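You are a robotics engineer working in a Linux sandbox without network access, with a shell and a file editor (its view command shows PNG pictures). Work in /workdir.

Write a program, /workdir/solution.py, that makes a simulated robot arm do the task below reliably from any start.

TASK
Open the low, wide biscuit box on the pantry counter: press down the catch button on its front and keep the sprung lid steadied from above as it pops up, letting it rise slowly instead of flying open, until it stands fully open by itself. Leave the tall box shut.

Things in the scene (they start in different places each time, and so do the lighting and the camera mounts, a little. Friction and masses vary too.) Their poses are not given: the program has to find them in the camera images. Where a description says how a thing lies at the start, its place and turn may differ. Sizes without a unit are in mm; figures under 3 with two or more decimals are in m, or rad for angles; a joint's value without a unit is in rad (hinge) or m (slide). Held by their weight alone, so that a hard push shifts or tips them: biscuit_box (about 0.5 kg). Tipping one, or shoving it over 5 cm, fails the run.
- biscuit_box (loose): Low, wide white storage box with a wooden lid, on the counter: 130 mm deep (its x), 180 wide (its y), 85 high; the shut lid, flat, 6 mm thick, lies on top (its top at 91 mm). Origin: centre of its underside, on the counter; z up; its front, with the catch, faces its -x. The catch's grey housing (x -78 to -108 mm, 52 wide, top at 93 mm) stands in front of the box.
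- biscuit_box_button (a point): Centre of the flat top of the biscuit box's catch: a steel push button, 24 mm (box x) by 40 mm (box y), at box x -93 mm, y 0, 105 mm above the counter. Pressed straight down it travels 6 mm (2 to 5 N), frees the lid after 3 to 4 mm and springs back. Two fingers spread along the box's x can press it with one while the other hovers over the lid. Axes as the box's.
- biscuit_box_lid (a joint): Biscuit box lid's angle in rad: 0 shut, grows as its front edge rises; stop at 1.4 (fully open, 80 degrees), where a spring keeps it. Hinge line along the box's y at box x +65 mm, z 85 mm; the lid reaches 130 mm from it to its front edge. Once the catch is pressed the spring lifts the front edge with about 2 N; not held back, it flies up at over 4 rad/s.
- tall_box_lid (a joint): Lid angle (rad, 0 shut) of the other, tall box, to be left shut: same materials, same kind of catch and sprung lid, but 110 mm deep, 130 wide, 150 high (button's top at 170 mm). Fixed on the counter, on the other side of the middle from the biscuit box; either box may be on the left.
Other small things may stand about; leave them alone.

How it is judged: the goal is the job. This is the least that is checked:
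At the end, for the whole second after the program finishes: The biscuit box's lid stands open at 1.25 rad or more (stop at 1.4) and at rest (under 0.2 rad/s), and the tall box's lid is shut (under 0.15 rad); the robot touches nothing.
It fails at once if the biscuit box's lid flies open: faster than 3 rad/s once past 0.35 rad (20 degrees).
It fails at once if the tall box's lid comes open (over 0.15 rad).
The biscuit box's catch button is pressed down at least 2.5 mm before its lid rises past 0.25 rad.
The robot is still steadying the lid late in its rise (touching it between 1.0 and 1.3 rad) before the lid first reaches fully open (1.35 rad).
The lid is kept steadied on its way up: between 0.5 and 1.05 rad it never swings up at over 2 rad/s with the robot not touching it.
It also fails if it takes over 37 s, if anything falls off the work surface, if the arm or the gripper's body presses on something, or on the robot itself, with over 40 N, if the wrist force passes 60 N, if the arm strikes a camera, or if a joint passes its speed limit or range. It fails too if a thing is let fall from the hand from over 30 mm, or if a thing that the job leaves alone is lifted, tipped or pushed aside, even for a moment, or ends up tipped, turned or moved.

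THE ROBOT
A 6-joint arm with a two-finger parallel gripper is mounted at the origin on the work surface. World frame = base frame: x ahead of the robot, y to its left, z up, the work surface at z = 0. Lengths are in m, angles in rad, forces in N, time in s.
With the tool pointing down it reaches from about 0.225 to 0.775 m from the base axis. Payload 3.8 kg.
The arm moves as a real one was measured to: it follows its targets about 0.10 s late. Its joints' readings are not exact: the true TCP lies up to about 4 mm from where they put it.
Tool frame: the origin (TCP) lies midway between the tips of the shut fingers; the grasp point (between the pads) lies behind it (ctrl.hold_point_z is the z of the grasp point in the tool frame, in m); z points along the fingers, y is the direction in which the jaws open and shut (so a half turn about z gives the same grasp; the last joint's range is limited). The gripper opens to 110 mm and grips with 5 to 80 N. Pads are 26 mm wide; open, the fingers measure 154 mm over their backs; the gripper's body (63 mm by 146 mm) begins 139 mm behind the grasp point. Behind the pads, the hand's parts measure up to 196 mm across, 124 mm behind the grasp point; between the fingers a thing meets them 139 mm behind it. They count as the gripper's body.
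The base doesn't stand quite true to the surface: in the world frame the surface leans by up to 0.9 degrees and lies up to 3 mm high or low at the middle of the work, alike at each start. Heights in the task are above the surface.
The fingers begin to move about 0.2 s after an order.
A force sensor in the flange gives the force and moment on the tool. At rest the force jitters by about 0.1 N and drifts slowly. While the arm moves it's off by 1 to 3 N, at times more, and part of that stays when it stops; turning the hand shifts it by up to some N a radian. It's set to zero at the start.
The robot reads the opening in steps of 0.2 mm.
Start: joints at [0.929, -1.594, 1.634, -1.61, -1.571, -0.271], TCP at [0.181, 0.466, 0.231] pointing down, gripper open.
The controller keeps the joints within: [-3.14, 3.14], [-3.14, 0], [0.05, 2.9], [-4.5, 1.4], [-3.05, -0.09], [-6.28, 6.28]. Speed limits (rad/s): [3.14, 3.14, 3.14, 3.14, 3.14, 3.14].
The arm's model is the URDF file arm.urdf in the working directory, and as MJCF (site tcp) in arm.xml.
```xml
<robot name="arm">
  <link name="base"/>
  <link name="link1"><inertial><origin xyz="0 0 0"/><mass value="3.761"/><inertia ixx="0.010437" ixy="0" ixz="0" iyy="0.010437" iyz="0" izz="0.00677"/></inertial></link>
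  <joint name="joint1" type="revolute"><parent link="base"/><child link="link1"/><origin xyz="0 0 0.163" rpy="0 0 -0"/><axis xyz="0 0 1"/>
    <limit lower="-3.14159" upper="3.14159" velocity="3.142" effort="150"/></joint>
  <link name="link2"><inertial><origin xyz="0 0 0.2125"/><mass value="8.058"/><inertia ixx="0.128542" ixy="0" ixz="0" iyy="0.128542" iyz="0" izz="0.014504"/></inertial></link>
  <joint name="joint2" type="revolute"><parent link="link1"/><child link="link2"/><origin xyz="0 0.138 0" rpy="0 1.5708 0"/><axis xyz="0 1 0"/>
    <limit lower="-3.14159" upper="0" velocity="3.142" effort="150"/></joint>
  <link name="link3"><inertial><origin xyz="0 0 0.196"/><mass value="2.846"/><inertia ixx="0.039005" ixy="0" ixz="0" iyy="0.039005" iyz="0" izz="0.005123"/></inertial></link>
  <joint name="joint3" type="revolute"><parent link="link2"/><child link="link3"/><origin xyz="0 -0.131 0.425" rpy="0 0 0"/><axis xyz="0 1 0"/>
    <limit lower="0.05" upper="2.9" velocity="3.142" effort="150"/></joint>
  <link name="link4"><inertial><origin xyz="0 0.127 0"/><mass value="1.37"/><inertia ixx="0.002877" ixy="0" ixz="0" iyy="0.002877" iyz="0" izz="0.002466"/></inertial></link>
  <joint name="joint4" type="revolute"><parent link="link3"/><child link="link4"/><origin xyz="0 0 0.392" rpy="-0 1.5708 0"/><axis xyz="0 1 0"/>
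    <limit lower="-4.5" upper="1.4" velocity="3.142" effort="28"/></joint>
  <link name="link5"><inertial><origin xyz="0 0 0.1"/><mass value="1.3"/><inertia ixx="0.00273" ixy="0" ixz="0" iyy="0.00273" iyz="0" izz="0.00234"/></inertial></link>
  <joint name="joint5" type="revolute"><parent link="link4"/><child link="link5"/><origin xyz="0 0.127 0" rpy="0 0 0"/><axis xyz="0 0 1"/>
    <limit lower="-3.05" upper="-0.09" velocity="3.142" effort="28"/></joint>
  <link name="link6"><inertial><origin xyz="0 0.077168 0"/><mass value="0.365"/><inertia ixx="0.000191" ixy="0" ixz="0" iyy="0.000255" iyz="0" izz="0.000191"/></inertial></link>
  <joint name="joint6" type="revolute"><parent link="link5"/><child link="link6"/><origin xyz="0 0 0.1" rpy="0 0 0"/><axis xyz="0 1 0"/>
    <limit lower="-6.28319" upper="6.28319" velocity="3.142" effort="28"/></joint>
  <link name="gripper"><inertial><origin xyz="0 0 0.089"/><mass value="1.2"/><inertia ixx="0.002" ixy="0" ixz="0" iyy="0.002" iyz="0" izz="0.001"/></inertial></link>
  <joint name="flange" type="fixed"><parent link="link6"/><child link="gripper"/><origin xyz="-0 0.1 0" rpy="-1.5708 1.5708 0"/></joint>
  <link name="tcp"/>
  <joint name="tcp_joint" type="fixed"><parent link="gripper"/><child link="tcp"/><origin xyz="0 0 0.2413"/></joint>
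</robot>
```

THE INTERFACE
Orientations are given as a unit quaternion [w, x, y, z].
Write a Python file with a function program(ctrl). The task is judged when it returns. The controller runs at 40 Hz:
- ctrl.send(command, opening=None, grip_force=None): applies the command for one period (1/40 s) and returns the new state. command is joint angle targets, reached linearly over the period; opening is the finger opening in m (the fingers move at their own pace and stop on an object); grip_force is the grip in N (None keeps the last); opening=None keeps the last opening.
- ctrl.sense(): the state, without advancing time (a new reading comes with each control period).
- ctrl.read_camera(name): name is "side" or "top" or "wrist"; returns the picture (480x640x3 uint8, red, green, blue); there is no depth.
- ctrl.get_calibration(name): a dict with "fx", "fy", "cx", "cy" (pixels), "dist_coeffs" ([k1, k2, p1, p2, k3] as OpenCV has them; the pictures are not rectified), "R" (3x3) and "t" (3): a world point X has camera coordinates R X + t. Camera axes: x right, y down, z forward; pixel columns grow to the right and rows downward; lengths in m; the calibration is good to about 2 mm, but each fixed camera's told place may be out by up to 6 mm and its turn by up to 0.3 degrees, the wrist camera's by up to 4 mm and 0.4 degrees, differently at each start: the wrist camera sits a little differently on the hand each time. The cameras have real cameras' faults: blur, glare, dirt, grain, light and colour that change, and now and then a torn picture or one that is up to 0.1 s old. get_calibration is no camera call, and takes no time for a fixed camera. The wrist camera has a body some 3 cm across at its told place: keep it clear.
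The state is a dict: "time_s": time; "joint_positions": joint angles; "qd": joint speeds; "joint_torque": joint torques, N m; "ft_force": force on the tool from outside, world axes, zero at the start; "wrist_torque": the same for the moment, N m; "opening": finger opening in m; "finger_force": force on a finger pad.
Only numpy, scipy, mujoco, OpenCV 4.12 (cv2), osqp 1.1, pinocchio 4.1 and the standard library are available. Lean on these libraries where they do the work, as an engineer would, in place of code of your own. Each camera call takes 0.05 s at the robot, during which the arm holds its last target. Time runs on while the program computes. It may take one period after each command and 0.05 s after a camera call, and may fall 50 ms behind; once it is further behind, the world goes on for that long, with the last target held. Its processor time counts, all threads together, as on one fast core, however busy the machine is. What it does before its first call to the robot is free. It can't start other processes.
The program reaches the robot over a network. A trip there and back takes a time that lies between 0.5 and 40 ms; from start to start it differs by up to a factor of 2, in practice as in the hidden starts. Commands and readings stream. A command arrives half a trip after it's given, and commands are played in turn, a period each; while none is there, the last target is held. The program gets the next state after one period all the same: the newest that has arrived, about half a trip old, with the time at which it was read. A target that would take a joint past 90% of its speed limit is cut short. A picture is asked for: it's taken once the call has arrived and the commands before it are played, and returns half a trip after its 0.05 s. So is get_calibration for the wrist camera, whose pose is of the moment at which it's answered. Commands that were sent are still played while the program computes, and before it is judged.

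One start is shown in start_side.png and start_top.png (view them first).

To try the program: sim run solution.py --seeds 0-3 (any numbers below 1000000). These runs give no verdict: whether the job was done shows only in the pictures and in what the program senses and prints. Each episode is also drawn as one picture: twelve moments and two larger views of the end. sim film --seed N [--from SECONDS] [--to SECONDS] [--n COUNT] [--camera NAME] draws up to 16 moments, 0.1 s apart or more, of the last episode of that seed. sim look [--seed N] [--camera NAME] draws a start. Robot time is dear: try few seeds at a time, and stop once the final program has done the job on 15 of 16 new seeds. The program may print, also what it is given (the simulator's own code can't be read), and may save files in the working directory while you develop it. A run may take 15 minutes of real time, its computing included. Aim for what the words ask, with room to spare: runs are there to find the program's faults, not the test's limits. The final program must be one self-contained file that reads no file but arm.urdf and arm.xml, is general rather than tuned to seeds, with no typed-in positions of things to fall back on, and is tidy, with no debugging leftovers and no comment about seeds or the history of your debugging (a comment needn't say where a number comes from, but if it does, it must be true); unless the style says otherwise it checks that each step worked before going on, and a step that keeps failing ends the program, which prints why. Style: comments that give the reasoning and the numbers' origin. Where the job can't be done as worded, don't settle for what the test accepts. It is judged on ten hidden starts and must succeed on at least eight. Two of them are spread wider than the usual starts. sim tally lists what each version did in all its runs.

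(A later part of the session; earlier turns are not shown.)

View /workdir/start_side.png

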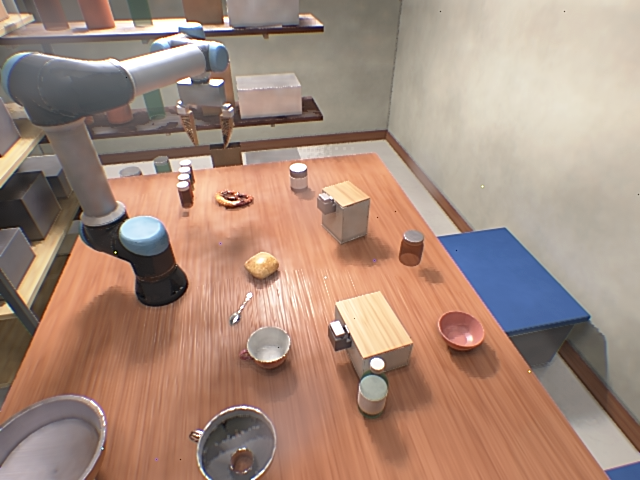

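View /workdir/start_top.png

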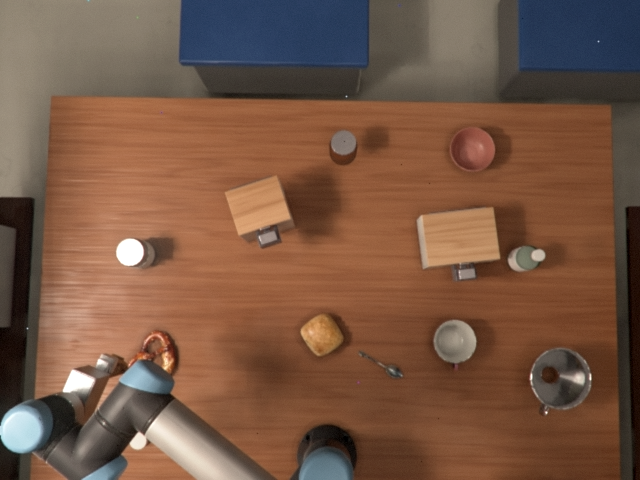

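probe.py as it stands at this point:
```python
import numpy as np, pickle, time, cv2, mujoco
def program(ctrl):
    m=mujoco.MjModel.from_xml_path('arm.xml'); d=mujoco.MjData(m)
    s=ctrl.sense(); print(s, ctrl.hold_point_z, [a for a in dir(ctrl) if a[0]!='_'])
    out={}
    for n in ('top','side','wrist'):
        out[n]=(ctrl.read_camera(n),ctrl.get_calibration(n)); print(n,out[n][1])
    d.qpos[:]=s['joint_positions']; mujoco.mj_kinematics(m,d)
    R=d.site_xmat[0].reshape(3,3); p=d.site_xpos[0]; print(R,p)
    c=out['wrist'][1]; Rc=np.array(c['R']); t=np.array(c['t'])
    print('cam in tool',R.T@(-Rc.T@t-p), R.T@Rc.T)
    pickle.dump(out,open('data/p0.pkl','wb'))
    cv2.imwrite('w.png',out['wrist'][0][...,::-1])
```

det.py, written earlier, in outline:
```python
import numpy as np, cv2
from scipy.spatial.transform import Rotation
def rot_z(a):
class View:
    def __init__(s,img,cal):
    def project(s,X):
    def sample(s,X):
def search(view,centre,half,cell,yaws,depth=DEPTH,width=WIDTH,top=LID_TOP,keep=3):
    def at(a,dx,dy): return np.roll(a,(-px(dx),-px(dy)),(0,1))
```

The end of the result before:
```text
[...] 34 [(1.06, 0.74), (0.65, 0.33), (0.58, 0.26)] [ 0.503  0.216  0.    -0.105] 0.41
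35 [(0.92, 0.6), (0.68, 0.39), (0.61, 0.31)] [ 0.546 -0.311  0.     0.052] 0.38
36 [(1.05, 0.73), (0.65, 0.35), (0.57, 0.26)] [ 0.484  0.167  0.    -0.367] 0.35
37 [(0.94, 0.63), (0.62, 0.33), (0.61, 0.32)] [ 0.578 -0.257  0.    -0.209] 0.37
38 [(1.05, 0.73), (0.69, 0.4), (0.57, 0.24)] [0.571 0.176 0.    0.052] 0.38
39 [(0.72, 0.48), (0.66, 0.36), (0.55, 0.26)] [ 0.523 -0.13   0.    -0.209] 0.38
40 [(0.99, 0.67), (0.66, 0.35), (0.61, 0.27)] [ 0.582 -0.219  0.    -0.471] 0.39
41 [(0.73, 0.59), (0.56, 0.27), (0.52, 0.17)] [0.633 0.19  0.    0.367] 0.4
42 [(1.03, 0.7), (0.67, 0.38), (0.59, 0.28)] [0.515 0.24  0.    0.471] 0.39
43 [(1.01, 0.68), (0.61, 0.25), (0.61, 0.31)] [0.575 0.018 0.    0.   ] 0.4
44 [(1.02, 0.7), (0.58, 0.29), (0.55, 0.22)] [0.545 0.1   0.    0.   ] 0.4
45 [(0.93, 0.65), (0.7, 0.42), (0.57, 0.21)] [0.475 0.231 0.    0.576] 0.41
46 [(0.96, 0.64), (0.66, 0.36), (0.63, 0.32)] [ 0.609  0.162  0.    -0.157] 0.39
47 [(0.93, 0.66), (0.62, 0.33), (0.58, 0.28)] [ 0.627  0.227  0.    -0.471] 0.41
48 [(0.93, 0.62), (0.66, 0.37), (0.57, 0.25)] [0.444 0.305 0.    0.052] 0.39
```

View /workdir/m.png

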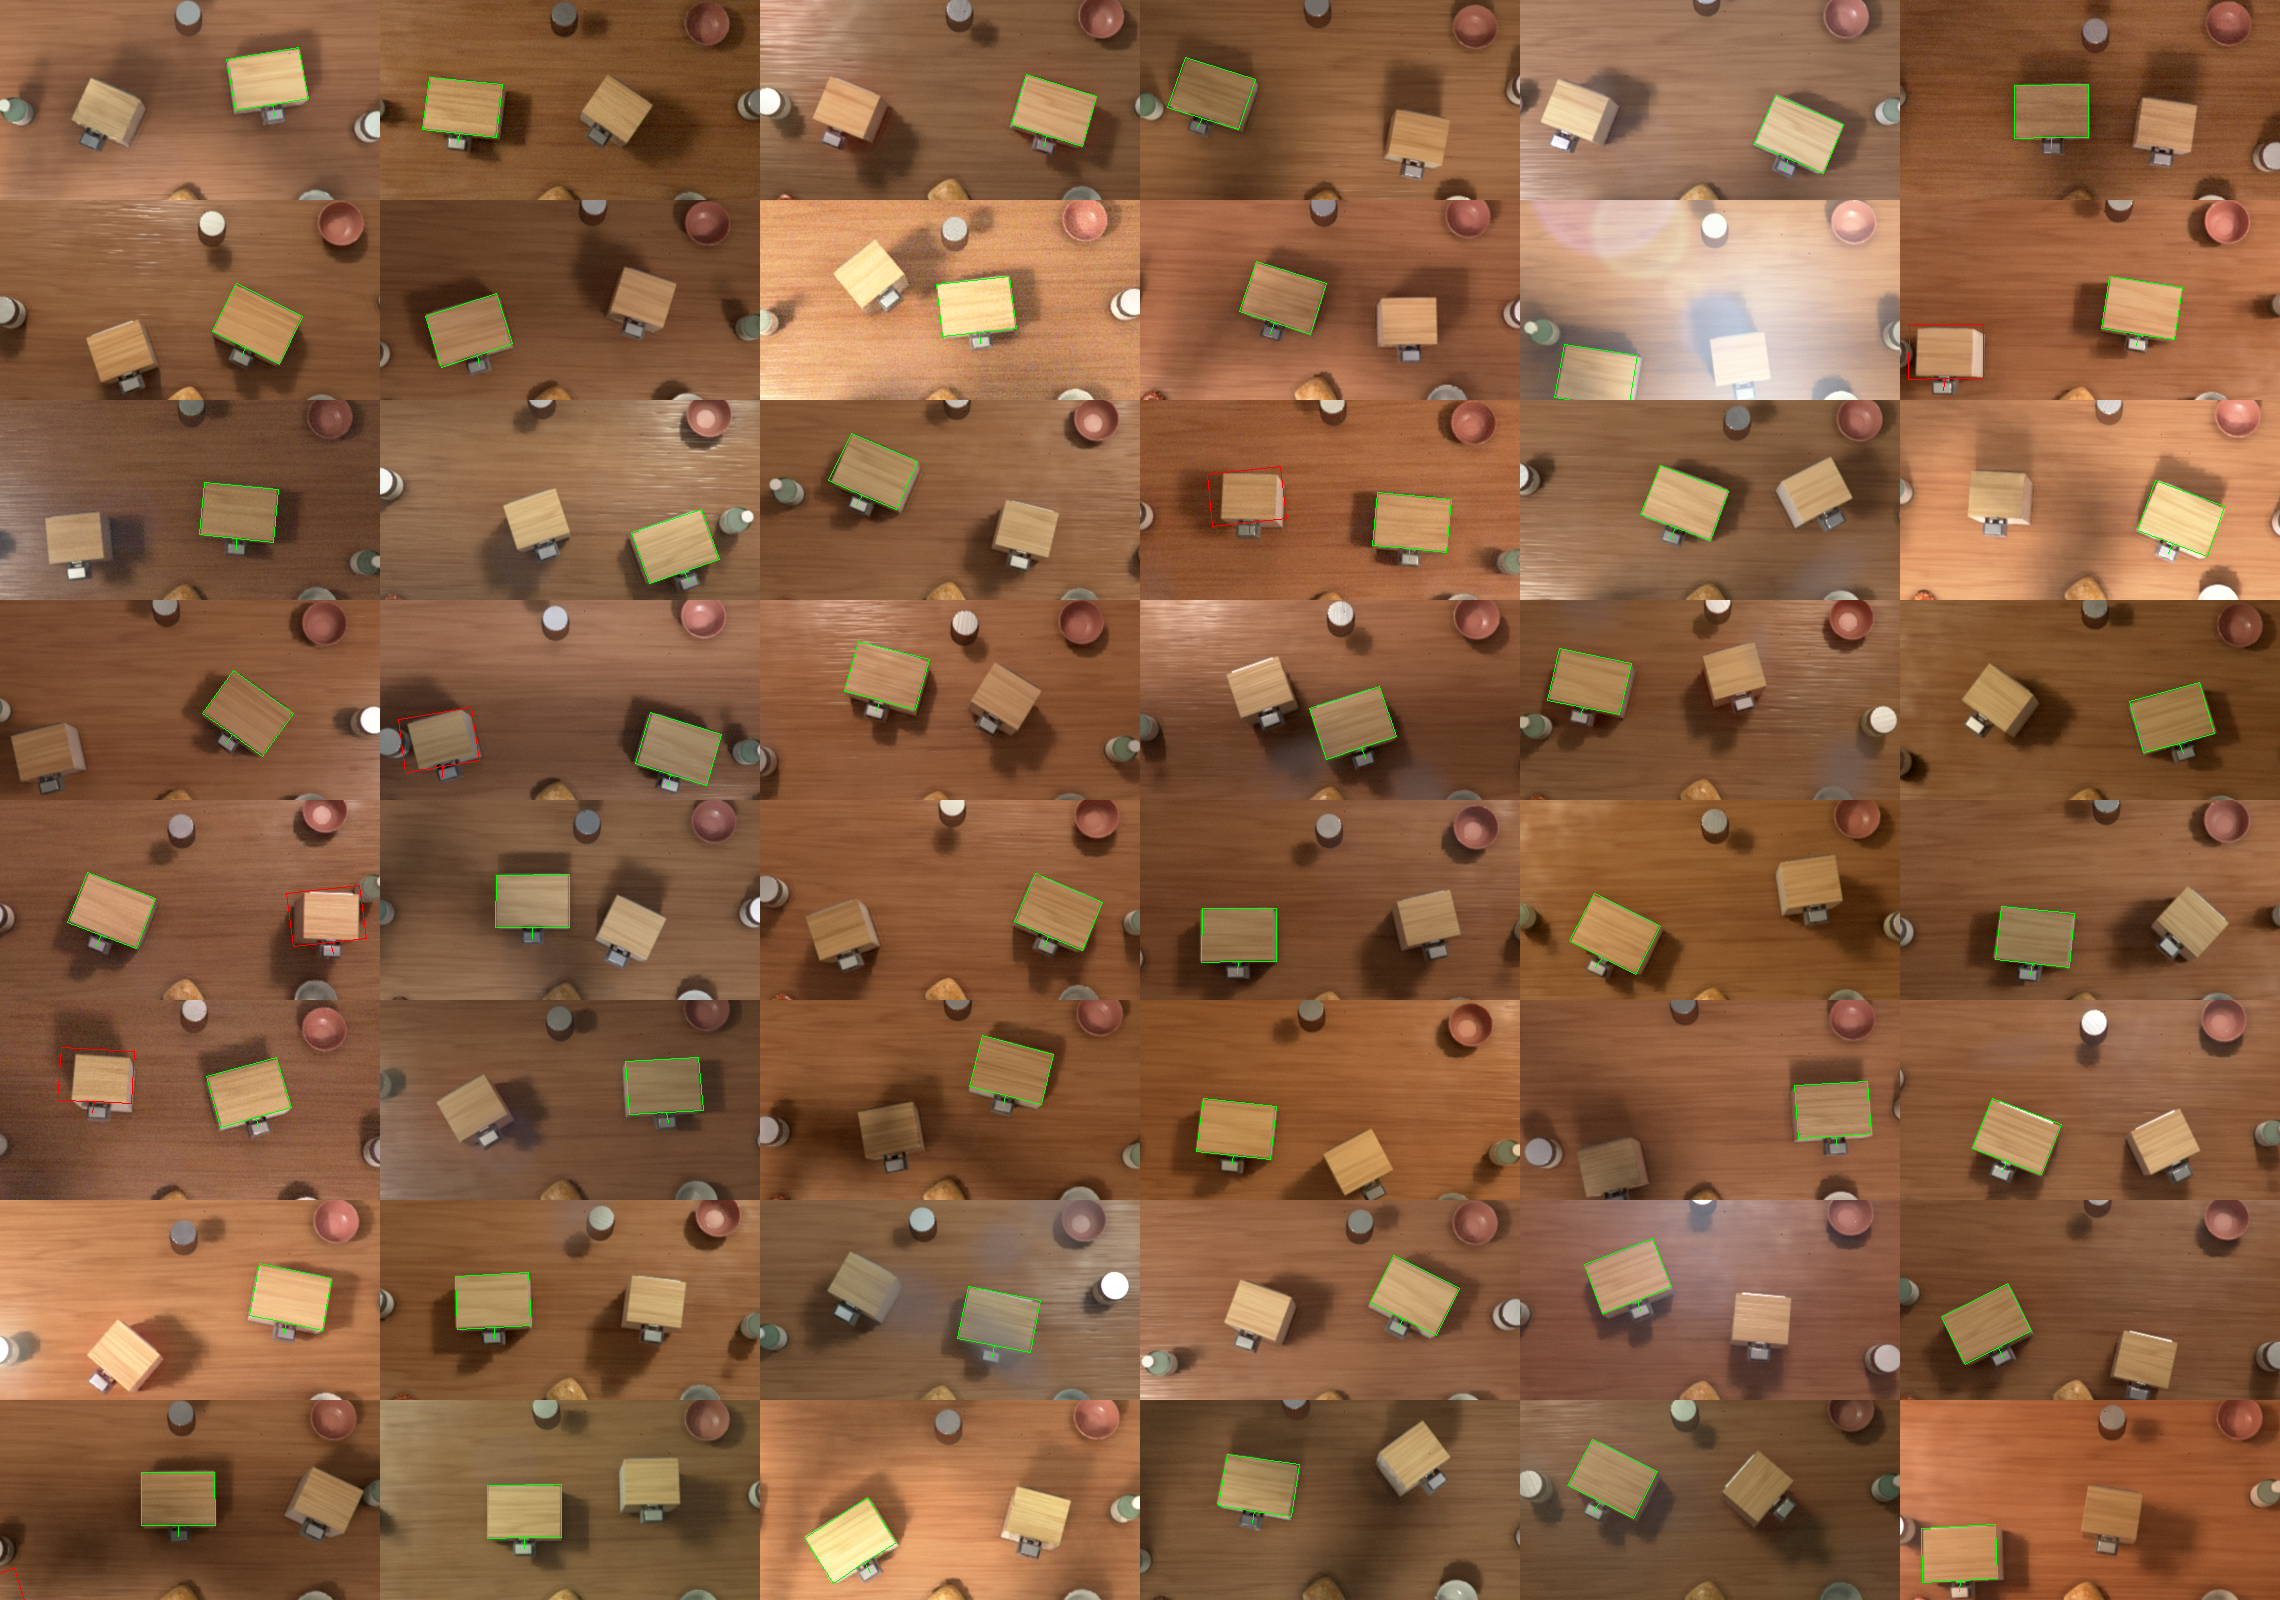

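```bash
cd /workdir; (cat det.py; cat <<'E'
import mujoco,pickle,time
DT=0.025
class Arm:
    def __init__(s,ctrl):
        s.ctrl=ctrl; s.m=mujoco.MjModel.from_xml_path('arm.xml'); s.d=mujoco.MjData(s.m)
        s.log=[]
    def start(s):
        s.state=s.ctrl.sense(); s.q=np.array(s.state['joint_positions']); s.p,s.R=s.fk(s.q); s.tag=''
    def fk(s,q):
        s.d.qpos[:]=q; mujoco.mj_kinematics(s.m,s.d); return s.d.site_xpos[0].copy(),s.d.site_xmat[0].reshape(3,3).copy()
    def ik(s,p,R,q):
        q=q.copy(); J=np.zeros((6,6))
        for _ in range(30):
            p0,R0=s.fk(q); e=np.r_[p-p0,cv2.Rodrigues(R@R0.T)[0].ravel()]
            if np.linalg.norm(e)<2e-5: return q
            mujoco.mj_comPos(s.m,s.d); mujoco.mj_jacSite(s.m,s.d,J[:3],J[3:],0)
            q+=np.linalg.solve(J.T@J+1e-5*np.eye(6),J.T@e)
        raise RuntimeError('ik')
    def step(s,p,R=None,opening=None):
        if R is not None: s.R=R
        s.p=np.array(p); s.q=s.ik(s.p,s.R,s.q); s.state=s.ctrl.send(s.q,opening,60)
        s.log.append(dict(s.state,tag=s.tag,cmd=s.p.copy(),p=s.fk(s.state['joint_positions'])[0]))
    def move(s,p,R,T,opening=None):
        p0,R0=s.p,s.R; w=Rotation.from_matrix(R@R0.T).as_rotvec(); n=int(T/DT)
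        for i in range(1,n+1):
            u=i/n; u=u**3*(10-15*u+6*u*u)
            s.step(p0+u*(p-p0),Rotation.from_rotvec(u*w).as_matrix()@R0,opening)
    def wait(s,T):
        for _ in range(int(T/DT)): s.step(s.p)
def refine(view,pose):
    from scipy.optimize import least_squares
    u=np.linspace(-.42,.42,14); pts=[];nrm=[]
    for sg in(-1,1):
        pts+=[[sg*DEPTH/2,v*WIDTH,LID_TOP] for v in u]; nrm+=[[sg,0,0]]*len(u)
        pts+=[[v*DEPTH,sg*WIDTH/2,LID_TOP] for v in u]; nrm+=[[0,sg,0]]*len(u)
    pts=np.array(pts);nrm=np.array(nrm,float);tan=np.cross(nrm,[0,0,1])
    W=lambda P,p:P@rot_z(p[3]).T+p[:3]
    for reach in(.007,.003):
        off=np.arange(-reach,reach+1e-6,.00025)
        prof=np.mean([view.sample(W(pts[:,None]+nrm[:,None]*off[:,None]+tan[:,None]*a,pose)) for a in np.linspace(-.004,.004,7)],0)
        from scipy.ndimage import gaussian_filter1d
        g=np.linalg.norm(gaussian_filter1d(prof,2.5,axis=1,order=1,mode='nearest'),axis=2)
        hit=view.project(W(pts+nrm*off[g.argmax(1)][:,None],pose))
        n2=view.project(W(pts+nrm*.001,pose))-view.project(W(pts,pose)); n2/=np.linalg.norm(n2,axis=1)[:,None]
        r=least_squares(lambda p:((view.project(W(pts,p))-hit)*n2).sum(1),pose,loss='cauchy',f_scale=.7,x_scale=[.001,.001,.001,.01])
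        pose=r.x
    return pose,(np.abs(r.fun)<1.5).reshape(4,-1).mean(1)
def program(ctrl):
    a=Arm(ctrl); a.start(); out={}
    def look(n,key):
        ims=[ctrl.read_camera(n) for _ in range(3)]; c=ctrl.get_calibration(n); out[key]=(ims,c,a.fk(ctrl.sense()['joint_positions']))
        return View(np.sort(ims,0)[1],c)
    try:
        r=search(look('top','top'),np.array([.5,0]),.55,.0025,np.radians(np.arange(-75,76,3)))
        box=r[0][1]; print(r)
        W=lambda P:rot_z(box[3])@P+box[:3]
        TR=lambda:rot_z(box[3])@np.array([[0,-1,0],[-1,0,0],[0,0,-1.]])
        a.move(a.p+[0,0,.06],a.R,.6)
        a.move(W([-.025,-.065,.27]),TR(),2.2); a.wait(.3)
        v=look('wrist','w1')
        r=search(v,box[:2],.19,.002,box[3]+np.radians(np.arange(-8,9,2)),keep=1); print(r)
        box,inl=refine(v,r[0][1]); print(box,inl)
        a.move(W([-.025,-.065,.20]),TR(),.8); a.wait(.3)
        v=look('wrist','w2')
        box,inl=refine(v,box); print(box,inl); out['box']=box
        a.move(W([-.025,0,.105]),TR(),1.2,.046); a.wait(.5)
        for tag,x,z,F in(('touch',-.025,.105,4),('press',-.068,.117,6.5)):
            a.tag='go'
            a.move(W([-.025,0,z]),TR(),.5); a.move(W([x,0,z]),TR(),.7); a.tag=tag; a.wait(.5)
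            look('wrist',tag+'0')
            a.wait(.3)
            f0=np.mean([l['ft_force'][2] for l in a.log[-8:]])
            for i in range(170):
                a.step(a.p-[0,0,.006*DT])
                if a.state['ft_force'][2]-f0>F: break
            a.wait(.5); look('wrist',tag); look('side',tag+'s')
        a.tag='arc'
        r0=.108
        tip=lambda th:np.array([.065-r0*np.cos(th)+.006*np.sin(th)-.025,0,.085+r0*np.sin(th)+.006*np.cos(th)])
        a.move(W(tip(.25)),TR(),.8); a.wait(.4); look('wrist','a1')
        for th in np.linspace(.25,1.5,160): a.step(W(tip(th)))
        a.tag='end'; a.wait(.5); look('wrist','a2'); look('side','a2s')
        a.move(a.p+[0,0,.06],a.R,1.); a.wait(.3); look('wrist','a3'); look('top','a3t'); look('side','a3s')
    finally:
        out['log']=a.log; pickle.dump(out,open('data/r_%d.pkl'%(out['top'][0][0].sum()%100000),'wb')); print(out['top'][0][0].sum()%100000)
E
) > probe.py; sim run probe.py --seeds 1; ls data pics | grep -v look
```

```text
seed 1: ran (28.31 s, 0.67 s of it while the program computed)
  peaks (forces smoothed over 0.04 s; joint_speed as a share of its limit): {'wrist_N': 7.79, 'joint_speed': 0.67}
  printed:
    [(0.9611427783966064, array([ 0.6181329 , -0.19119916,  0.        ,  0.10471976]), np.float32(0.63910174)), (0.6467863321304321, array([ 0.5417503 ,  0.19758077,  0.        , -0.4712389 ]), np.float32(0.35638297)), (0.512892484664917, array([0.1072388 , 0.52015732, 0.        , 0.05235988]), np.float32(0.23705752))]
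    [(1.0377293825149536, array([ 0.61865748, -0.20930233,  0.        ,  0.13962634]), np.float32(0.70874983))]
    [ 0.61989948 -0.2084157   0.00278547  0.13529914] [1.         1.         0.42857143 1.        ]
    [ 0.61974109 -0.20816382  0.00213411  0.13627754] [1.         1.         0.57142857 1.        ]
    15390
seed 1 drawn, picture: /workdir/pics/film_2_1.png
1 run
data:
p0.pkl
r_15390.pkl

pics:
film_2_1.png
part_0_0.png
```

```bash
cd /workdir; python3 -c "import matplotlib" ; cat > v.py <<'E'
import pickle,sys,cv2,numpy as np
from det import *
o=pickle.load(open(sys.argv[1],'rb'))
ks=['w1','w2','touch','press0','press','a1','a2','a3','a3t']
T=[]
for k in ks:
    im=o[k][0][1][...,::-1].copy(); v=View(im,o[k][1]); p=o['box']
    P=np.array([[-.065,-.09,.091],[.065,-.09,.091],[.065,.09,.091],[-.065,.09,.091],[-.081,.02,.105],[-.081,-.02,.105],[-.105,.02,.105],[-.105,-.02,.105]])@rot_z(p[3]).T+p[:3]
    for q in v.project(P): cv2.circle(im,tuple(q.round().astype(int).tolist()),2,(0,255,0),-1)
    T.append(im)
    if k!='a3t':
        pp,R=o[k][2]; print(k,R.T@(-v.R.T@v.t-pp))
cv2.imwrite('m.png',np.vstack([np.hstack(T[i:i+3]) for i in (0,3,6)]))
np.set_printoptions(precision=2,suppress=True,linewidth=200)
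for i,l in enumerate(o['log']):
    if l['tag'] in('touch','press','arc','end') and i%3==0: print(l['tag'],round(l['time_s'],2),(l['cmd'][2]*1e3).round(2),(l['p'][2]*1e3).round(2),l['ft_force'],l['wrist_torque'],round(l['finger_force'],2),round(l['opening']*1e3,1))
E
python3 v.py data/r_15390.pkl
```

View /workdir/m.png

View /workdir/pics/film_2_1.png

```text
w1 [-0.06502573 -0.01161368 -0.22105018]
w2 [-0.06501956 -0.01161251 -0.22104347]
touch [-0.06502027 -0.01161029 -0.22104518]
press0 [-0.06502671 -0.01161181 -0.22104406]
press [-0.06502135 -0.01161353 -0.22104709]
a1 [-0.06502075 -0.0116133  -0.22105014]
a2 [-0.0650233  -0.01161552 -0.22104644]
a3 [-0.06501474 -0.01161364 -0.2210451 ]
touch 8.38 107.13 107.14 [1.88 2.48 0.6 ] [-0.02 -0.01  0.03] 0.0 46.0
touch 8.45 107.13 107.14 [2.12 2.53 0.5 ] [-0.02 -0.01  0.02] 0.0 46.0
touch 8.53 107.13 107.15 [2.03 2.49 0.51] [-0.01 -0.    0.02] 0.0 46.0
touch 8.6 107.13 107.14 [1.95 2.57 0.55] [-0.01 -0.    0.02] 0.0 46.0
touch 8.68 107.13 107.15 [2.01 2.45 0.7 ] [-0.02 -0.01  0.02] 0.0 46.0
touch 8.75 107.13 107.14 [2.1  2.4  0.69] [-0.02 -0.01  0.03] 0.0 46.0
touch 8.82 107.13 107.14 [1.92 2.39 0.7 ] [-0.01 -0.    0.03] 0.0 46.0
touch 9.17 107.13 107.14 [1.83 2.27 0.57] [-0.01 -0.    0.03] 0.0 46.0
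touch 9.24 107.13 107.15 [1.85 2.58 0.56] [-0.02 -0.01  0.03] 0.0 46.0
touch 9.32 107.13 107.14 [1.88 2.56 0.56] [-0.02 -0.01  0.02] 0.0 46.0
touch 9.39 107.13 107.15 [1.97 2.53 0.63] [-0.02 -0.01  0.03] 0.0 46.0
touch 9.47 106.68 107.13 [2.15 2.51 0.72] [-0.02 -0.01  0.03] 0.0 46.0
touch 9.54 106.23 106.89 [2.05 2.75 0.68] [-0.02 -0.01  0.02] 0.0 46.0
touch 9.62 105.78 106.46 [1.97 2.89 1.01] [-0.02 -0.01  0.03] 0.0 46.0
touch 9.69 105.33 106.02 [2.43 2.83 1.  ] [-0.02 -0.01  0.03] 0.0 46.0
touch 9.77 104.88 105.57 [1.88 2.67 1.35] [-0.03 -0.01  0.02] 0.0 46.0
touch 9.84 104.43 105.12 [1.51 2.56 1.12] [-0.02 -0.01  0.02] 0.0 46.0
touch 9.92 103.98 104.66 [1.14 2.41 0.59] [-0.02 -0.    0.01] 0.0 46.0
touch 9.99 103.53 104.21 [1.02 2.23 0.15] [-0.01 -0.01  0.01] 0.0 46.0
touch 10.07 103.08 103.77 [1.62 2.4  0.36] [-0.02 -0.01  0.02] 0.0 46.0
touch 10.14 102.63 103.31 [1.82 1.99 0.84] [-0.02 -0.01  0.02] 0.0 46.0
touch 10.22 102.18 102.86 [2.28 2.01 0.32] [-0.01 -0.    0.03] 0.0 46.0
touch 10.29 101.73 102.41 [2.28 2.01 0.43] [-0.01 -0.01  0.03] 0.0 46.0
touch 10.37 101.28 101.96 [1.98 2.03 0.48] [-0.01 -0.01  0.03] 0.0 46.0
touch 10.44 100.83 101.51 [2.21 2.13 1.01] [-0.03 -0.01  0.03] 0.0 46.0
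touch 10.52 100.38 101.07 [2.33 2.33 0.91] [-0.02 -0.01  0.03] 0.0 46.0
touch 10.59 99.93 100.61 [2.19 2.51 0.45] [-0.02 -0.01  0.03] 0.0 46.0
touch 10.67 99.48 100.17 [2.17 2.55 0.55] [-0.01 -0.01  0.03] 0.0 46.0
touch 10.74 99.03 99.71 [2.57 2.22 0.49] [-0.02 -0.01  0.03] 0.0 46.0
touch 10.82 98.58 99.26 [2.41 2.45 0.47] [-0.01 -0.01  0.04] 0.0 46.0
touch 10.89 98.13 98.82 [2.67 2.56 0.49] [-0.02 -0.01  0.04] 0.0 46.0
touch 10.97 97.68 98.37 [2.5  2.55 0.48] [-0.01 -0.01  0.03] 0.0 46.0
touch 11.04 97.23 97.91 [2.48 2.44 0.18] [-0.02 -0.02  0.04] 0.0 46.0
touch 11.12 96.78 97.46 [2.54 2.61 0.09] [ 0.   -0.01  0.04] 0.0 46.0
touch 11.19 96.33 97.02 [2.44 2.57 0.38] [-0.01 -0.01  0.03] 0.0 46.0
touch 11.27 95.88 96.56 [ 2.29  2.11 -0.09] [-0.01 -0.01  0.03] 0.0 46.0
touch 11.34 95.43 96.11 [2.17 2.25 0.08] [-0.02 -0.01  0.03] 0.0 46.0
touch 11.42 94.98 95.66 [2.47 2.12 0.17] [-0.02 -0.01  0.03] 0.0 46.0
touch 11.49 94.53 95.22 [2.57 1.86 0.34] [-0.02 -0.01  0.04] 0.08 46.0
touch 11.57 94.08 94.87 [1.95 2.26 2.57] [0.09 0.18 0.04] 1.31 46.0
touch 11.64 93.63 94.53 [1.65 2.29 3.12] [0.11 0.26 0.04] 1.46 46.0
touch 11.72 93.18 94.18 [0.85 2.29 5.01] [0.21 0.43 0.04] 2.47 46.0
touch 11.79 93.18 93.89 [0.12 2.8  6.52] [0.31 0.63 0.04] 3.39 46.0
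touch 11.87 93.18 93.8 [-0.28  2.82  7.16] [0.36 0.71 0.03] 3.67 46.0
touch 11.94 93.18 93.8 [-0.37  2.74  7.24] [0.36 0.73 0.04] 3.67 46.0
touch 12.02 93.18 93.8 [-0.3   2.79  7.3 ] [0.37 0.73 0.04] 3.66 46.0
touch 12.09 93.18 93.8 [-0.16  2.67  7.28] [0.36 0.73 0.05] 3.65 46.0
touch 12.17 93.18 93.81 [-0.38  2.64  7.16] [0.36 0.73 0.04] 3.65 46.0
press 13.94 119.13 119.29 [ 1.43  2.5  -0.77] [-0.02  0.06  0.02] 0.0 46.0
press 14.02 119.13 119.22 [ 1.93  2.57 -0.54] [-0.    0.01  0.03] 0.0 46.0
press 14.09 119.13 119.18 [ 1.83  2.68 -0.06] [-0.   -0.    0.03] 0.0 46.0
press 14.17 119.13 119.16 [ 2.11  2.61 -0.16] [-0.01 -0.01  0.03] 0.0 46.0
press 14.24 119.13 119.14 [ 2.    2.96 -0.21] [-0.   -0.01  0.03] 0.0 46.0
press 14.32 119.13 119.13 [ 1.83  2.59 -0.31] [-0.   -0.01  0.02] 0.0 46.0
press 14.39 119.13 119.13 [ 2.11  2.76 -0.32] [-0.   -0.01  0.03] 0.0 46.0
press 14.73 119.13 119.13 [ 1.87  2.93 -0.23] [-0.   -0.02  0.02] 0.0 46.0
press 14.81 119.13 119.13 [ 2.06  2.63 -0.36] [-0.   -0.01  0.03] 0.0 46.0
press 14.88 119.13 119.13 [ 2.06  2.8  -0.24] [-0.   -0.01  0.03] 0.0 46.0
press 14.96 118.98 119.13 [ 2.09  2.79 -0.34] [-0.01 -0.01  0.02] 0.0 46.0
press 15.03 118.53 119.07 [1.95 2.66 0.01] [-0.   -0.01  0.02] 0.0 46.0
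press 15.11 118.08 118.75 [1.87 2.06 0.02] [-0.01 -0.01  0.03] 0.0 46.0
press 15.18 117.63 118.31 [ 1.8   2.24 -0.05] [-0.01 -0.01  0.02] 0.0 46.0
press 15.26 117.18 117.86 [ 2.05  2.52 -0.55] [-0.   -0.01  0.03] 0.0 46.0
press 15.33 116.73 117.41 [ 1.78  2.28 -0.52] [-0.   -0.01  0.03] 0.0 46.0
press 15.41 116.28 116.96 [ 2.02  2.35 -0.13] [ 0.   -0.01  0.03] 0.0 46.0
press 15.48 115.83 116.52 [2.02 2.04 0.08] [-0.01 -0.01  0.03] 0.0 46.0
press 15.56 115.38 116.06 [ 1.89  1.95 -0.16] [-0.   -0.01  0.02] 0.0 46.0
press 15.63 114.93 115.61 [ 1.66  1.86 -0.53] [-0.01 -0.01  0.02] 0.0 46.0
press 15.71 114.48 115.16 [ 1.34  2.18 -0.33] [-0.01 -0.    0.01] 0.0 46.0
press 15.78 114.03 114.71 [ 1.24  2.34 -0.59] [-0.   -0.01  0.01] 0.0 46.0
press 15.86 113.58 114.27 [ 0.91  2.45 -0.31] [-0.   -0.    0.01] 0.0 46.0
press 15.93 113.13 113.81 [ 0.92  2.51 -0.11] [ 0.   -0.01  0.01] 0.0 46.0
press 16.01 112.68 113.35 [0.92 2.01 0.09] [-0.01 -0.    0.01] 0.0 46.0
press 16.08 112.23 112.92 [0.97 1.83 0.13] [-0.01 -0.    0.01] 0.0 46.0
press 16.16 111.78 112.46 [1.08 1.98 0.04] [-0.    0.    0.01] 0.0 46.0
press 16.23 111.33 112.01 [0.95 2.03 0.39] [-0.02 -0.    0.01] 0.0 46.0
press 16.31 110.88 111.56 [1.07 2.36 0.27] [-0.01 -0.    0.01] 0.0 46.0
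press 16.38 110.43 111.11 [1.24 1.88 0.3 ] [-0.01 -0.    0.02] 0.0 46.0
press 16.46 109.98 110.67 [1.2  1.94 0.3 ] [-0.03 -0.    0.02] 0.0 46.0
press 16.53 109.53 110.2 [1.15 2.43 0.3 ] [-0.02 -0.    0.01] 0.0 46.0
press 16.61 109.08 109.77 [1.16 2.3  0.54] [-0.02 -0.    0.01] 0.0 46.0
press 16.68 108.63 109.32 [1.05 2.27 0.83] [-0.02 -0.    0.01] 0.0 46.0
press 16.76 108.18 108.86 [1.1  2.17 0.65] [-0.02 -0.    0.01] 0.0 46.0
press 16.83 107.73 108.42 [1.01 2.19 0.43] [-0.02 -0.    0.01] 0.06 46.0
press 16.91 107.28 108.03 [1.01 2.29 2.12] [0.03 0.12 0.01] 0.93 46.0
press 16.98 106.83 107.71 [0.43 2.4  3.77] [ 0.1   0.25 -0.01] 1.48 46.0
press 17.06 106.38 107.3 [0.56 2.42 4.02] [0.1  0.26 0.  ] 1.57 46.0
press 17.13 105.93 106.87 [0.35 2.89 4.13] [ 0.12  0.28 -0.01] 1.67 46.0
press 17.21 105.48 106.43 [0.44 3.49 4.19] [0.12 0.29 0.  ] 1.77 46.0
press 17.28 105.03 106.01 [0.89 3.05 4.62] [0.12 0.32 0.  ] 1.87 46.0
press 17.36 104.58 105.57 [1.09 2.88 4.29] [0.14 0.33 0.01] 1.97 46.0
press 17.43 104.13 105.13 [0.79 2.99 4.7 ] [0.15 0.35 0.  ] 2.1 46.0
press 17.51 103.83 104.72 [1.41 2.92 5.05] [0.18 0.24 0.01] 2.36 46.0
press 17.58 103.83 104.37 [0.99 3.13 5.32] [0.18 0.34 0.01] 2.48 46.0
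press 17.66 103.83 104.26 [0.5  3.19 5.25] [0.2  0.37 0.01] 2.5 46.0
press 17.73 103.83 104.25 [0.63 3.26 5.45] [0.2  0.38 0.01] 2.5 46.0
press 17.81 103.83 104.25 [0.64 3.28 5.58] [0.2  0.38 0.01] 2.5 46.0
press 17.88 103.83 104.26 [0.66 3.25 5.62] [0.2  0.38 0.01] 2.5 46.0
press 17.96 103.83 104.25 [0.57 3.41 5.11] [0.21 0.38 0.02] 2.5 46.0
arc 18.53 103.87 104.25 [0.67 3.37 5.65] [0.2  0.38 0.01] 2.5 46.0
arc 18.61 104.31 104.26 [0.67 3.35 5.16] [0.19 0.37 0.01] 2.43 46.0
arc 18.68 105.47 104.48 [0.6  3.24 5.04] [0.21 0.46 0.02] 2.33 46.0
arc 18.76 107.41 105.24 [0.29 2.55 4.19] [0.16 0.59 0.03] 2.11 46.0
arc 18.83 109.91 106.73 [-0.3   2.5   3.53] [0.05 0.63 0.03] 1.74 46.0
arc 18.91 112.68 108.87 [1.07 1.38 1.5 ] [-0.01  0.27  0.03] 0.89 46.0
arc 18.98 115.31 111.44 [1.07 1.82 1.87] [-0.02  0.26  0.03] 0.87 46.0
arc 19.06 117.46 114.11 [0.85 1.58 1.13] [-0.    0.23  0.03] 0.86 46.0
arc 19.13 118.9 116.51 [0.86 1.68 1.74] [0.01 0.22 0.02] 0.86 46.0
arc 19.21 119.55 118.3 [0.78 2.11 2.03] [0.01 0.23 0.03] 0.87 46.0
arc 19.28 119.67 119.35 [1.41 2.14 1.73] [0.02 0.25 0.04] 0.88 46.0
arc 19.36 119.67 119.75 [1.46 2.27 1.55] [0.02 0.24 0.04] 0.88 46.0
arc 19.43 119.67 119.83 [1.59 2.03 1.54] [-0.02  0.2   0.04] 0.88 46.0
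arc 19.51 119.67 119.84 [1.79 1.93 1.54] [-0.03  0.19  0.04] 0.88 46.0
arc 19.58 119.67 119.83 [1.74 1.92 1.54] [-0.03  0.19  0.04] 0.88 46.0
arc 19.66 119.67 119.84 [1.56 1.79 1.6 ] [-0.03  0.19  0.03] 0.88 46.0
arc 20.0 120.48 119.83 [1.66 2.12 1.41] [-0.03  0.19  0.03] 0.88 46.0
arc 20.07 122.89 120.14 [1.06 1.54 0.77] [-0.07  0.2   0.03] 0.84 46.0
arc 20.15 125.29 121.9 [1.07 2.27 1.21] [-0.02  0.21  0.03] 0.82 46.0
arc 20.23 127.67 124.23 [0.83 2.37 1.75] [0.   0.21 0.02] 0.81 46.0
arc 20.3 130.02 126.61 [0.89 2.16 0.56] [0.01 0.17 0.03] 0.8 46.0
arc 20.38 132.35 128.99 [1.16 2.6  1.02] [0.02 0.17 0.02] 0.78 46.0
arc 20.45 134.66 131.33 [1.82 2.3  0.61] [0.   0.15 0.03] 0.77 46.0
arc 20.52 136.93 133.65 [1.61 2.26 1.96] [-0.01  0.15  0.03] 0.76 46.0
arc 20.6 139.19 135.94 [0.98 1.58 1.86] [-0.02  0.14  0.03] 0.75 46.0
arc 20.68 141.41 138.2 [1.37 1.34 2.24] [-0.02  0.09  0.03] 0.73 46.0
arc 20.75 143.6 140.45 [0.69 1.61 1.93] [-0.02  0.09  0.01] 0.72 46.0
arc 20.82 145.76 142.65 [1.01 1.75 1.82] [-0.01  0.09  0.02] 0.71 46.0
arc 20.9 147.89 144.83 [1.18 1.24 0.69] [-0.    0.08  0.02] 0.7 46.0
arc 20.98 149.98 146.98 [1.73 2.26 1.68] [-0.02  0.07  0.03] 0.69 46.0
arc 21.05 152.04 149.08 [1.5  1.83 1.42] [-0.02  0.04  0.02] 0.68 46.0
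arc 21.12 154.06 151.18 [1.38 1.83 1.37] [-0.02  0.04  0.02] 0.67 46.0
arc 21.2 156.05 153.21 [2.37 2.25 0.58] [-0.01  0.01  0.03] 0.66 46.0
arc 21.27 157.99 155.21 [1.54 2.98 1.  ] [-0.01  0.01  0.02] 0.65 46.0
arc 21.35 159.9 157.18 [1.12 2.33 1.37] [-0.03  0.01  0.02] 0.64 46.0
arc 21.43 161.77 159.11 [1.5  2.22 1.79] [-0.03 -0.01  0.02] 0.62 46.0
arc 21.5 163.59 161.0 [0.93 2.6  1.72] [-0.03 -0.01  0.01] 0.61 46.0
arc 21.57 165.38 162.84 [1.73 2.29 1.77] [-0.04 -0.04  0.03] 0.6 46.0
arc 21.65 167.12 164.65 [1.51 2.38 1.57] [-0.03 -0.03  0.02] 0.6 46.0
arc 21.73 168.81 166.41 [1.22 1.91 1.76] [-0.03 -0.04  0.01] 0.59 46.0
arc 21.8 170.46 168.13 [2.22 2.63 1.66] [-0.03 -0.07  0.02] 0.58 46.0
arc 21.88 172.06 169.8 [1.8  2.19 1.69] [-0.04 -0.06  0.02] 0.57 46.0
arc 21.95 173.62 171.43 [1.24 1.84 0.79] [-0.03 -0.07  0.  ] 0.56 46.0
arc 22.02 175.13 173.01 [1.71 1.96 0.79] [-0.03 -0.09  0.03] 0.55 46.0
arc 22.1 176.59 174.54 [1.87 2.6  1.54] [-0.04 -0.08  0.02] 0.54 46.0
arc 22.18 178.0 176.04 [1.65 2.52 0.88] [-0.04 -0.09  0.02] 0.53 46.0
arc 22.25 179.36 177.46 [2.34 1.96 1.61] [-0.05 -0.11  0.02] 0.52 46.0
arc 22.32 180.66 178.85 [1.94 2.3  1.12] [-0.05 -0.11  0.01] 0.51 46.0
arc 22.4 181.92 180.18 [1.53 2.51 1.56] [-0.06 -0.11  0.01] 0.51 46.0
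arc 22.48 183.12 181.46 [2.29 2.31 1.35] [-0.05 -0.13  0.02] 0.5 46.0
arc 22.55 184.27 182.69 [1.72 2.23 1.44] [-0.05 -0.13  0.02] 0.49 46.0
arc 22.62 185.37 183.86 [1.06 2.41 1.68] [-0.05 -0.14  0.01] 0.48 46.0
arc 22.7 186.41 184.99 [1.91 2.12 1.22] [-0.05 -0.15  0.01] 0.47 46.0
arc 22.77 187.39 186.05 [2.82 2.29 1.77] [-0.06 -0.16  0.03] 0.46 46.0
arc 22.85 188.32 187.07 [2.47 2.24 1.19] [-0.04 -0.17  0.02] 0.46 46.0
arc 22.93 189.19 188.02 [2.41 2.87 1.58] [-0.05 -0.17  0.02] 0.45 46.0
arc 23.0 190.01 188.93 [1.25 2.58 1.78] [-0.05 -0.17 -0.01] 0.44 46.0
arc 23.07 190.77 189.76 [1.47 3.44 1.66] [-0.06 -0.18  0.01] 0.43 46.0
arc 23.15 191.47 190.56 [1.77 2.32 1.17] [-0.05 -0.19  0.01] 0.42 46.0
arc 23.23 192.12 191.27 [3.13 2.14 0.9 ] [-0.05 -0.2   0.03] 0.42 46.0
arc 23.3 192.7 191.95 [2.3  2.38 1.6 ] [-0.06 -0.2   0.02] 0.41 46.0
arc 23.38 193.23 192.56 [1.95 1.61 1.19] [-0.06 -0.21  0.01] 0.4 46.0
arc 23.45 193.69 193.11 [2.26 2.78 1.08] [-0.04 -0.22  0.02] 0.39 46.0
arc 23.52 194.1 193.61 [2.21 2.6  0.72] [-0.04 -0.21  0.01] 0.39 46.0
arc 23.6 194.45 194.05 [2.14 2.44 0.92] [-0.05 -0.22  0.01] 0.38 46.0
arc 23.68 194.74 194.42 [2.19 2.1  0.88] [-0.04 -0.22  0.02] 0.37 46.0
arc 23.75 194.97 194.73 [2.1  2.11 0.7 ] [-0.04 -0.22  0.02] 0.36 46.0
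arc 23.82 195.14 195.0 [3.3  1.39 0.88] [-0.05 -0.23  0.02] 0.36 46.0
arc 23.9 195.25 195.19 [1.79 2.1  0.06] [-0.01 -0.04  0.02] 0.03 46.0
end 23.98 195.29 195.21 [ 1.98  2.97 -0.14] [ 0.   -0.    0.02] 0.0 46.0
end 24.05 195.29 195.25 [ 1.61  2.21 -0.58] [ 0.02 -0.1   0.01] 0.0 46.0
end 24.12 195.29 195.22 [ 1.4   1.78 -0.34] [ 0.   -0.03  0.02] 0.0 46.0
end 24.2 195.29 195.23 [ 1.12  2.12 -0.16] [-0.   -0.01  0.01] 0.0 46.0
end 24.27 195.29 195.26 [ 1.05  2.1  -0.03] [-0.   -0.01  0.01] 0.0 46.0
end 24.35 195.29 195.28 [1.02 2.03 0.13] [-0.   -0.01  0.01] 0.0 46.0
end 24.43 195.29 195.28 [ 1.17  2.09 -0.39] [-0.   -0.01  0.01] 0.0 46.0
end 24.99 195.36 195.29 [ 1.02  2.33 -0.46] [-0.01 -0.01  0.01] 0.0 46.0
end 25.07 196.25 195.32 [ 1.14  2.01 -0.44] [-0.   -0.01  0.01] 0.0 46.0
end 25.14 198.76 195.79 [ 1.59  2.25 -0.26] [-0.01 -0.01  0.01] 0.0 46.0
end 25.22 203.19 197.5 [ 1.52  2.96 -0.2 ] [-0.02 -0.01  0.01] 0.0 46.0
end 25.29 209.4 200.94 [ 2.36  2.62 -0.26] [-0.01 -0.02  0.03] 0.0 46.0
end 25.37 216.98 206.25 [ 1.88  2.45 -1.58] [ 0.01 -0.02  0.03] 0.0 46.0
end 25.44 225.29 213.12 [ 1.82  2.36 -0.34] [-0.01 -0.01  0.03] 0.0 46.0
end 25.52 233.6 221.05 [ 1.79  2.53 -1.48] [ 0.01 -0.02  0.02] 0.0 46.0
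end 25.59 241.18 229.36 [ 1.89  2.74 -0.03] [-0.01 -0.01  0.03] 0.0 46.0
end 25.67 247.39 237.31 [ 2.81  2.52 -0.05] [-0.   -0.02  0.04] 0.0 46.0
end 25.74 251.81 244.21 [2.15 1.68 0.13] [-0.01 -0.01  0.03] 0.0 46.0
end 25.82 254.32 249.53 [1.25 2.92 0.17] [-0.   -0.01  0.02] 0.0 46.0
end 25.89 255.22 253.01 [ 1.35  2.88 -0.25] [ 0.   -0.01  0.01] 0.0 46.0
end 25.97 255.29 254.73 [2.48 2.58 0.02] [ 0.   -0.01  0.03] 0.0 46.0
end 26.04 255.29 255.23 [ 2.45  1.84 -0.27] [-0.   -0.01  0.03] 0.0 46.0
end 26.12 255.29 255.29 [ 2.37  1.81 -0.58] [-0.   -0.02  0.03] 0.0 46.0
end 26.19 255.29 255.29 [ 2.05  1.96 -0.66] [-0.   -0.01  0.03] 0.0 46.0
Traceback (most recent call last):
  File "<string>", line 1, in <module>
    import matplotlib
ModuleNotFoundError: No module named 'matplotlib'
```

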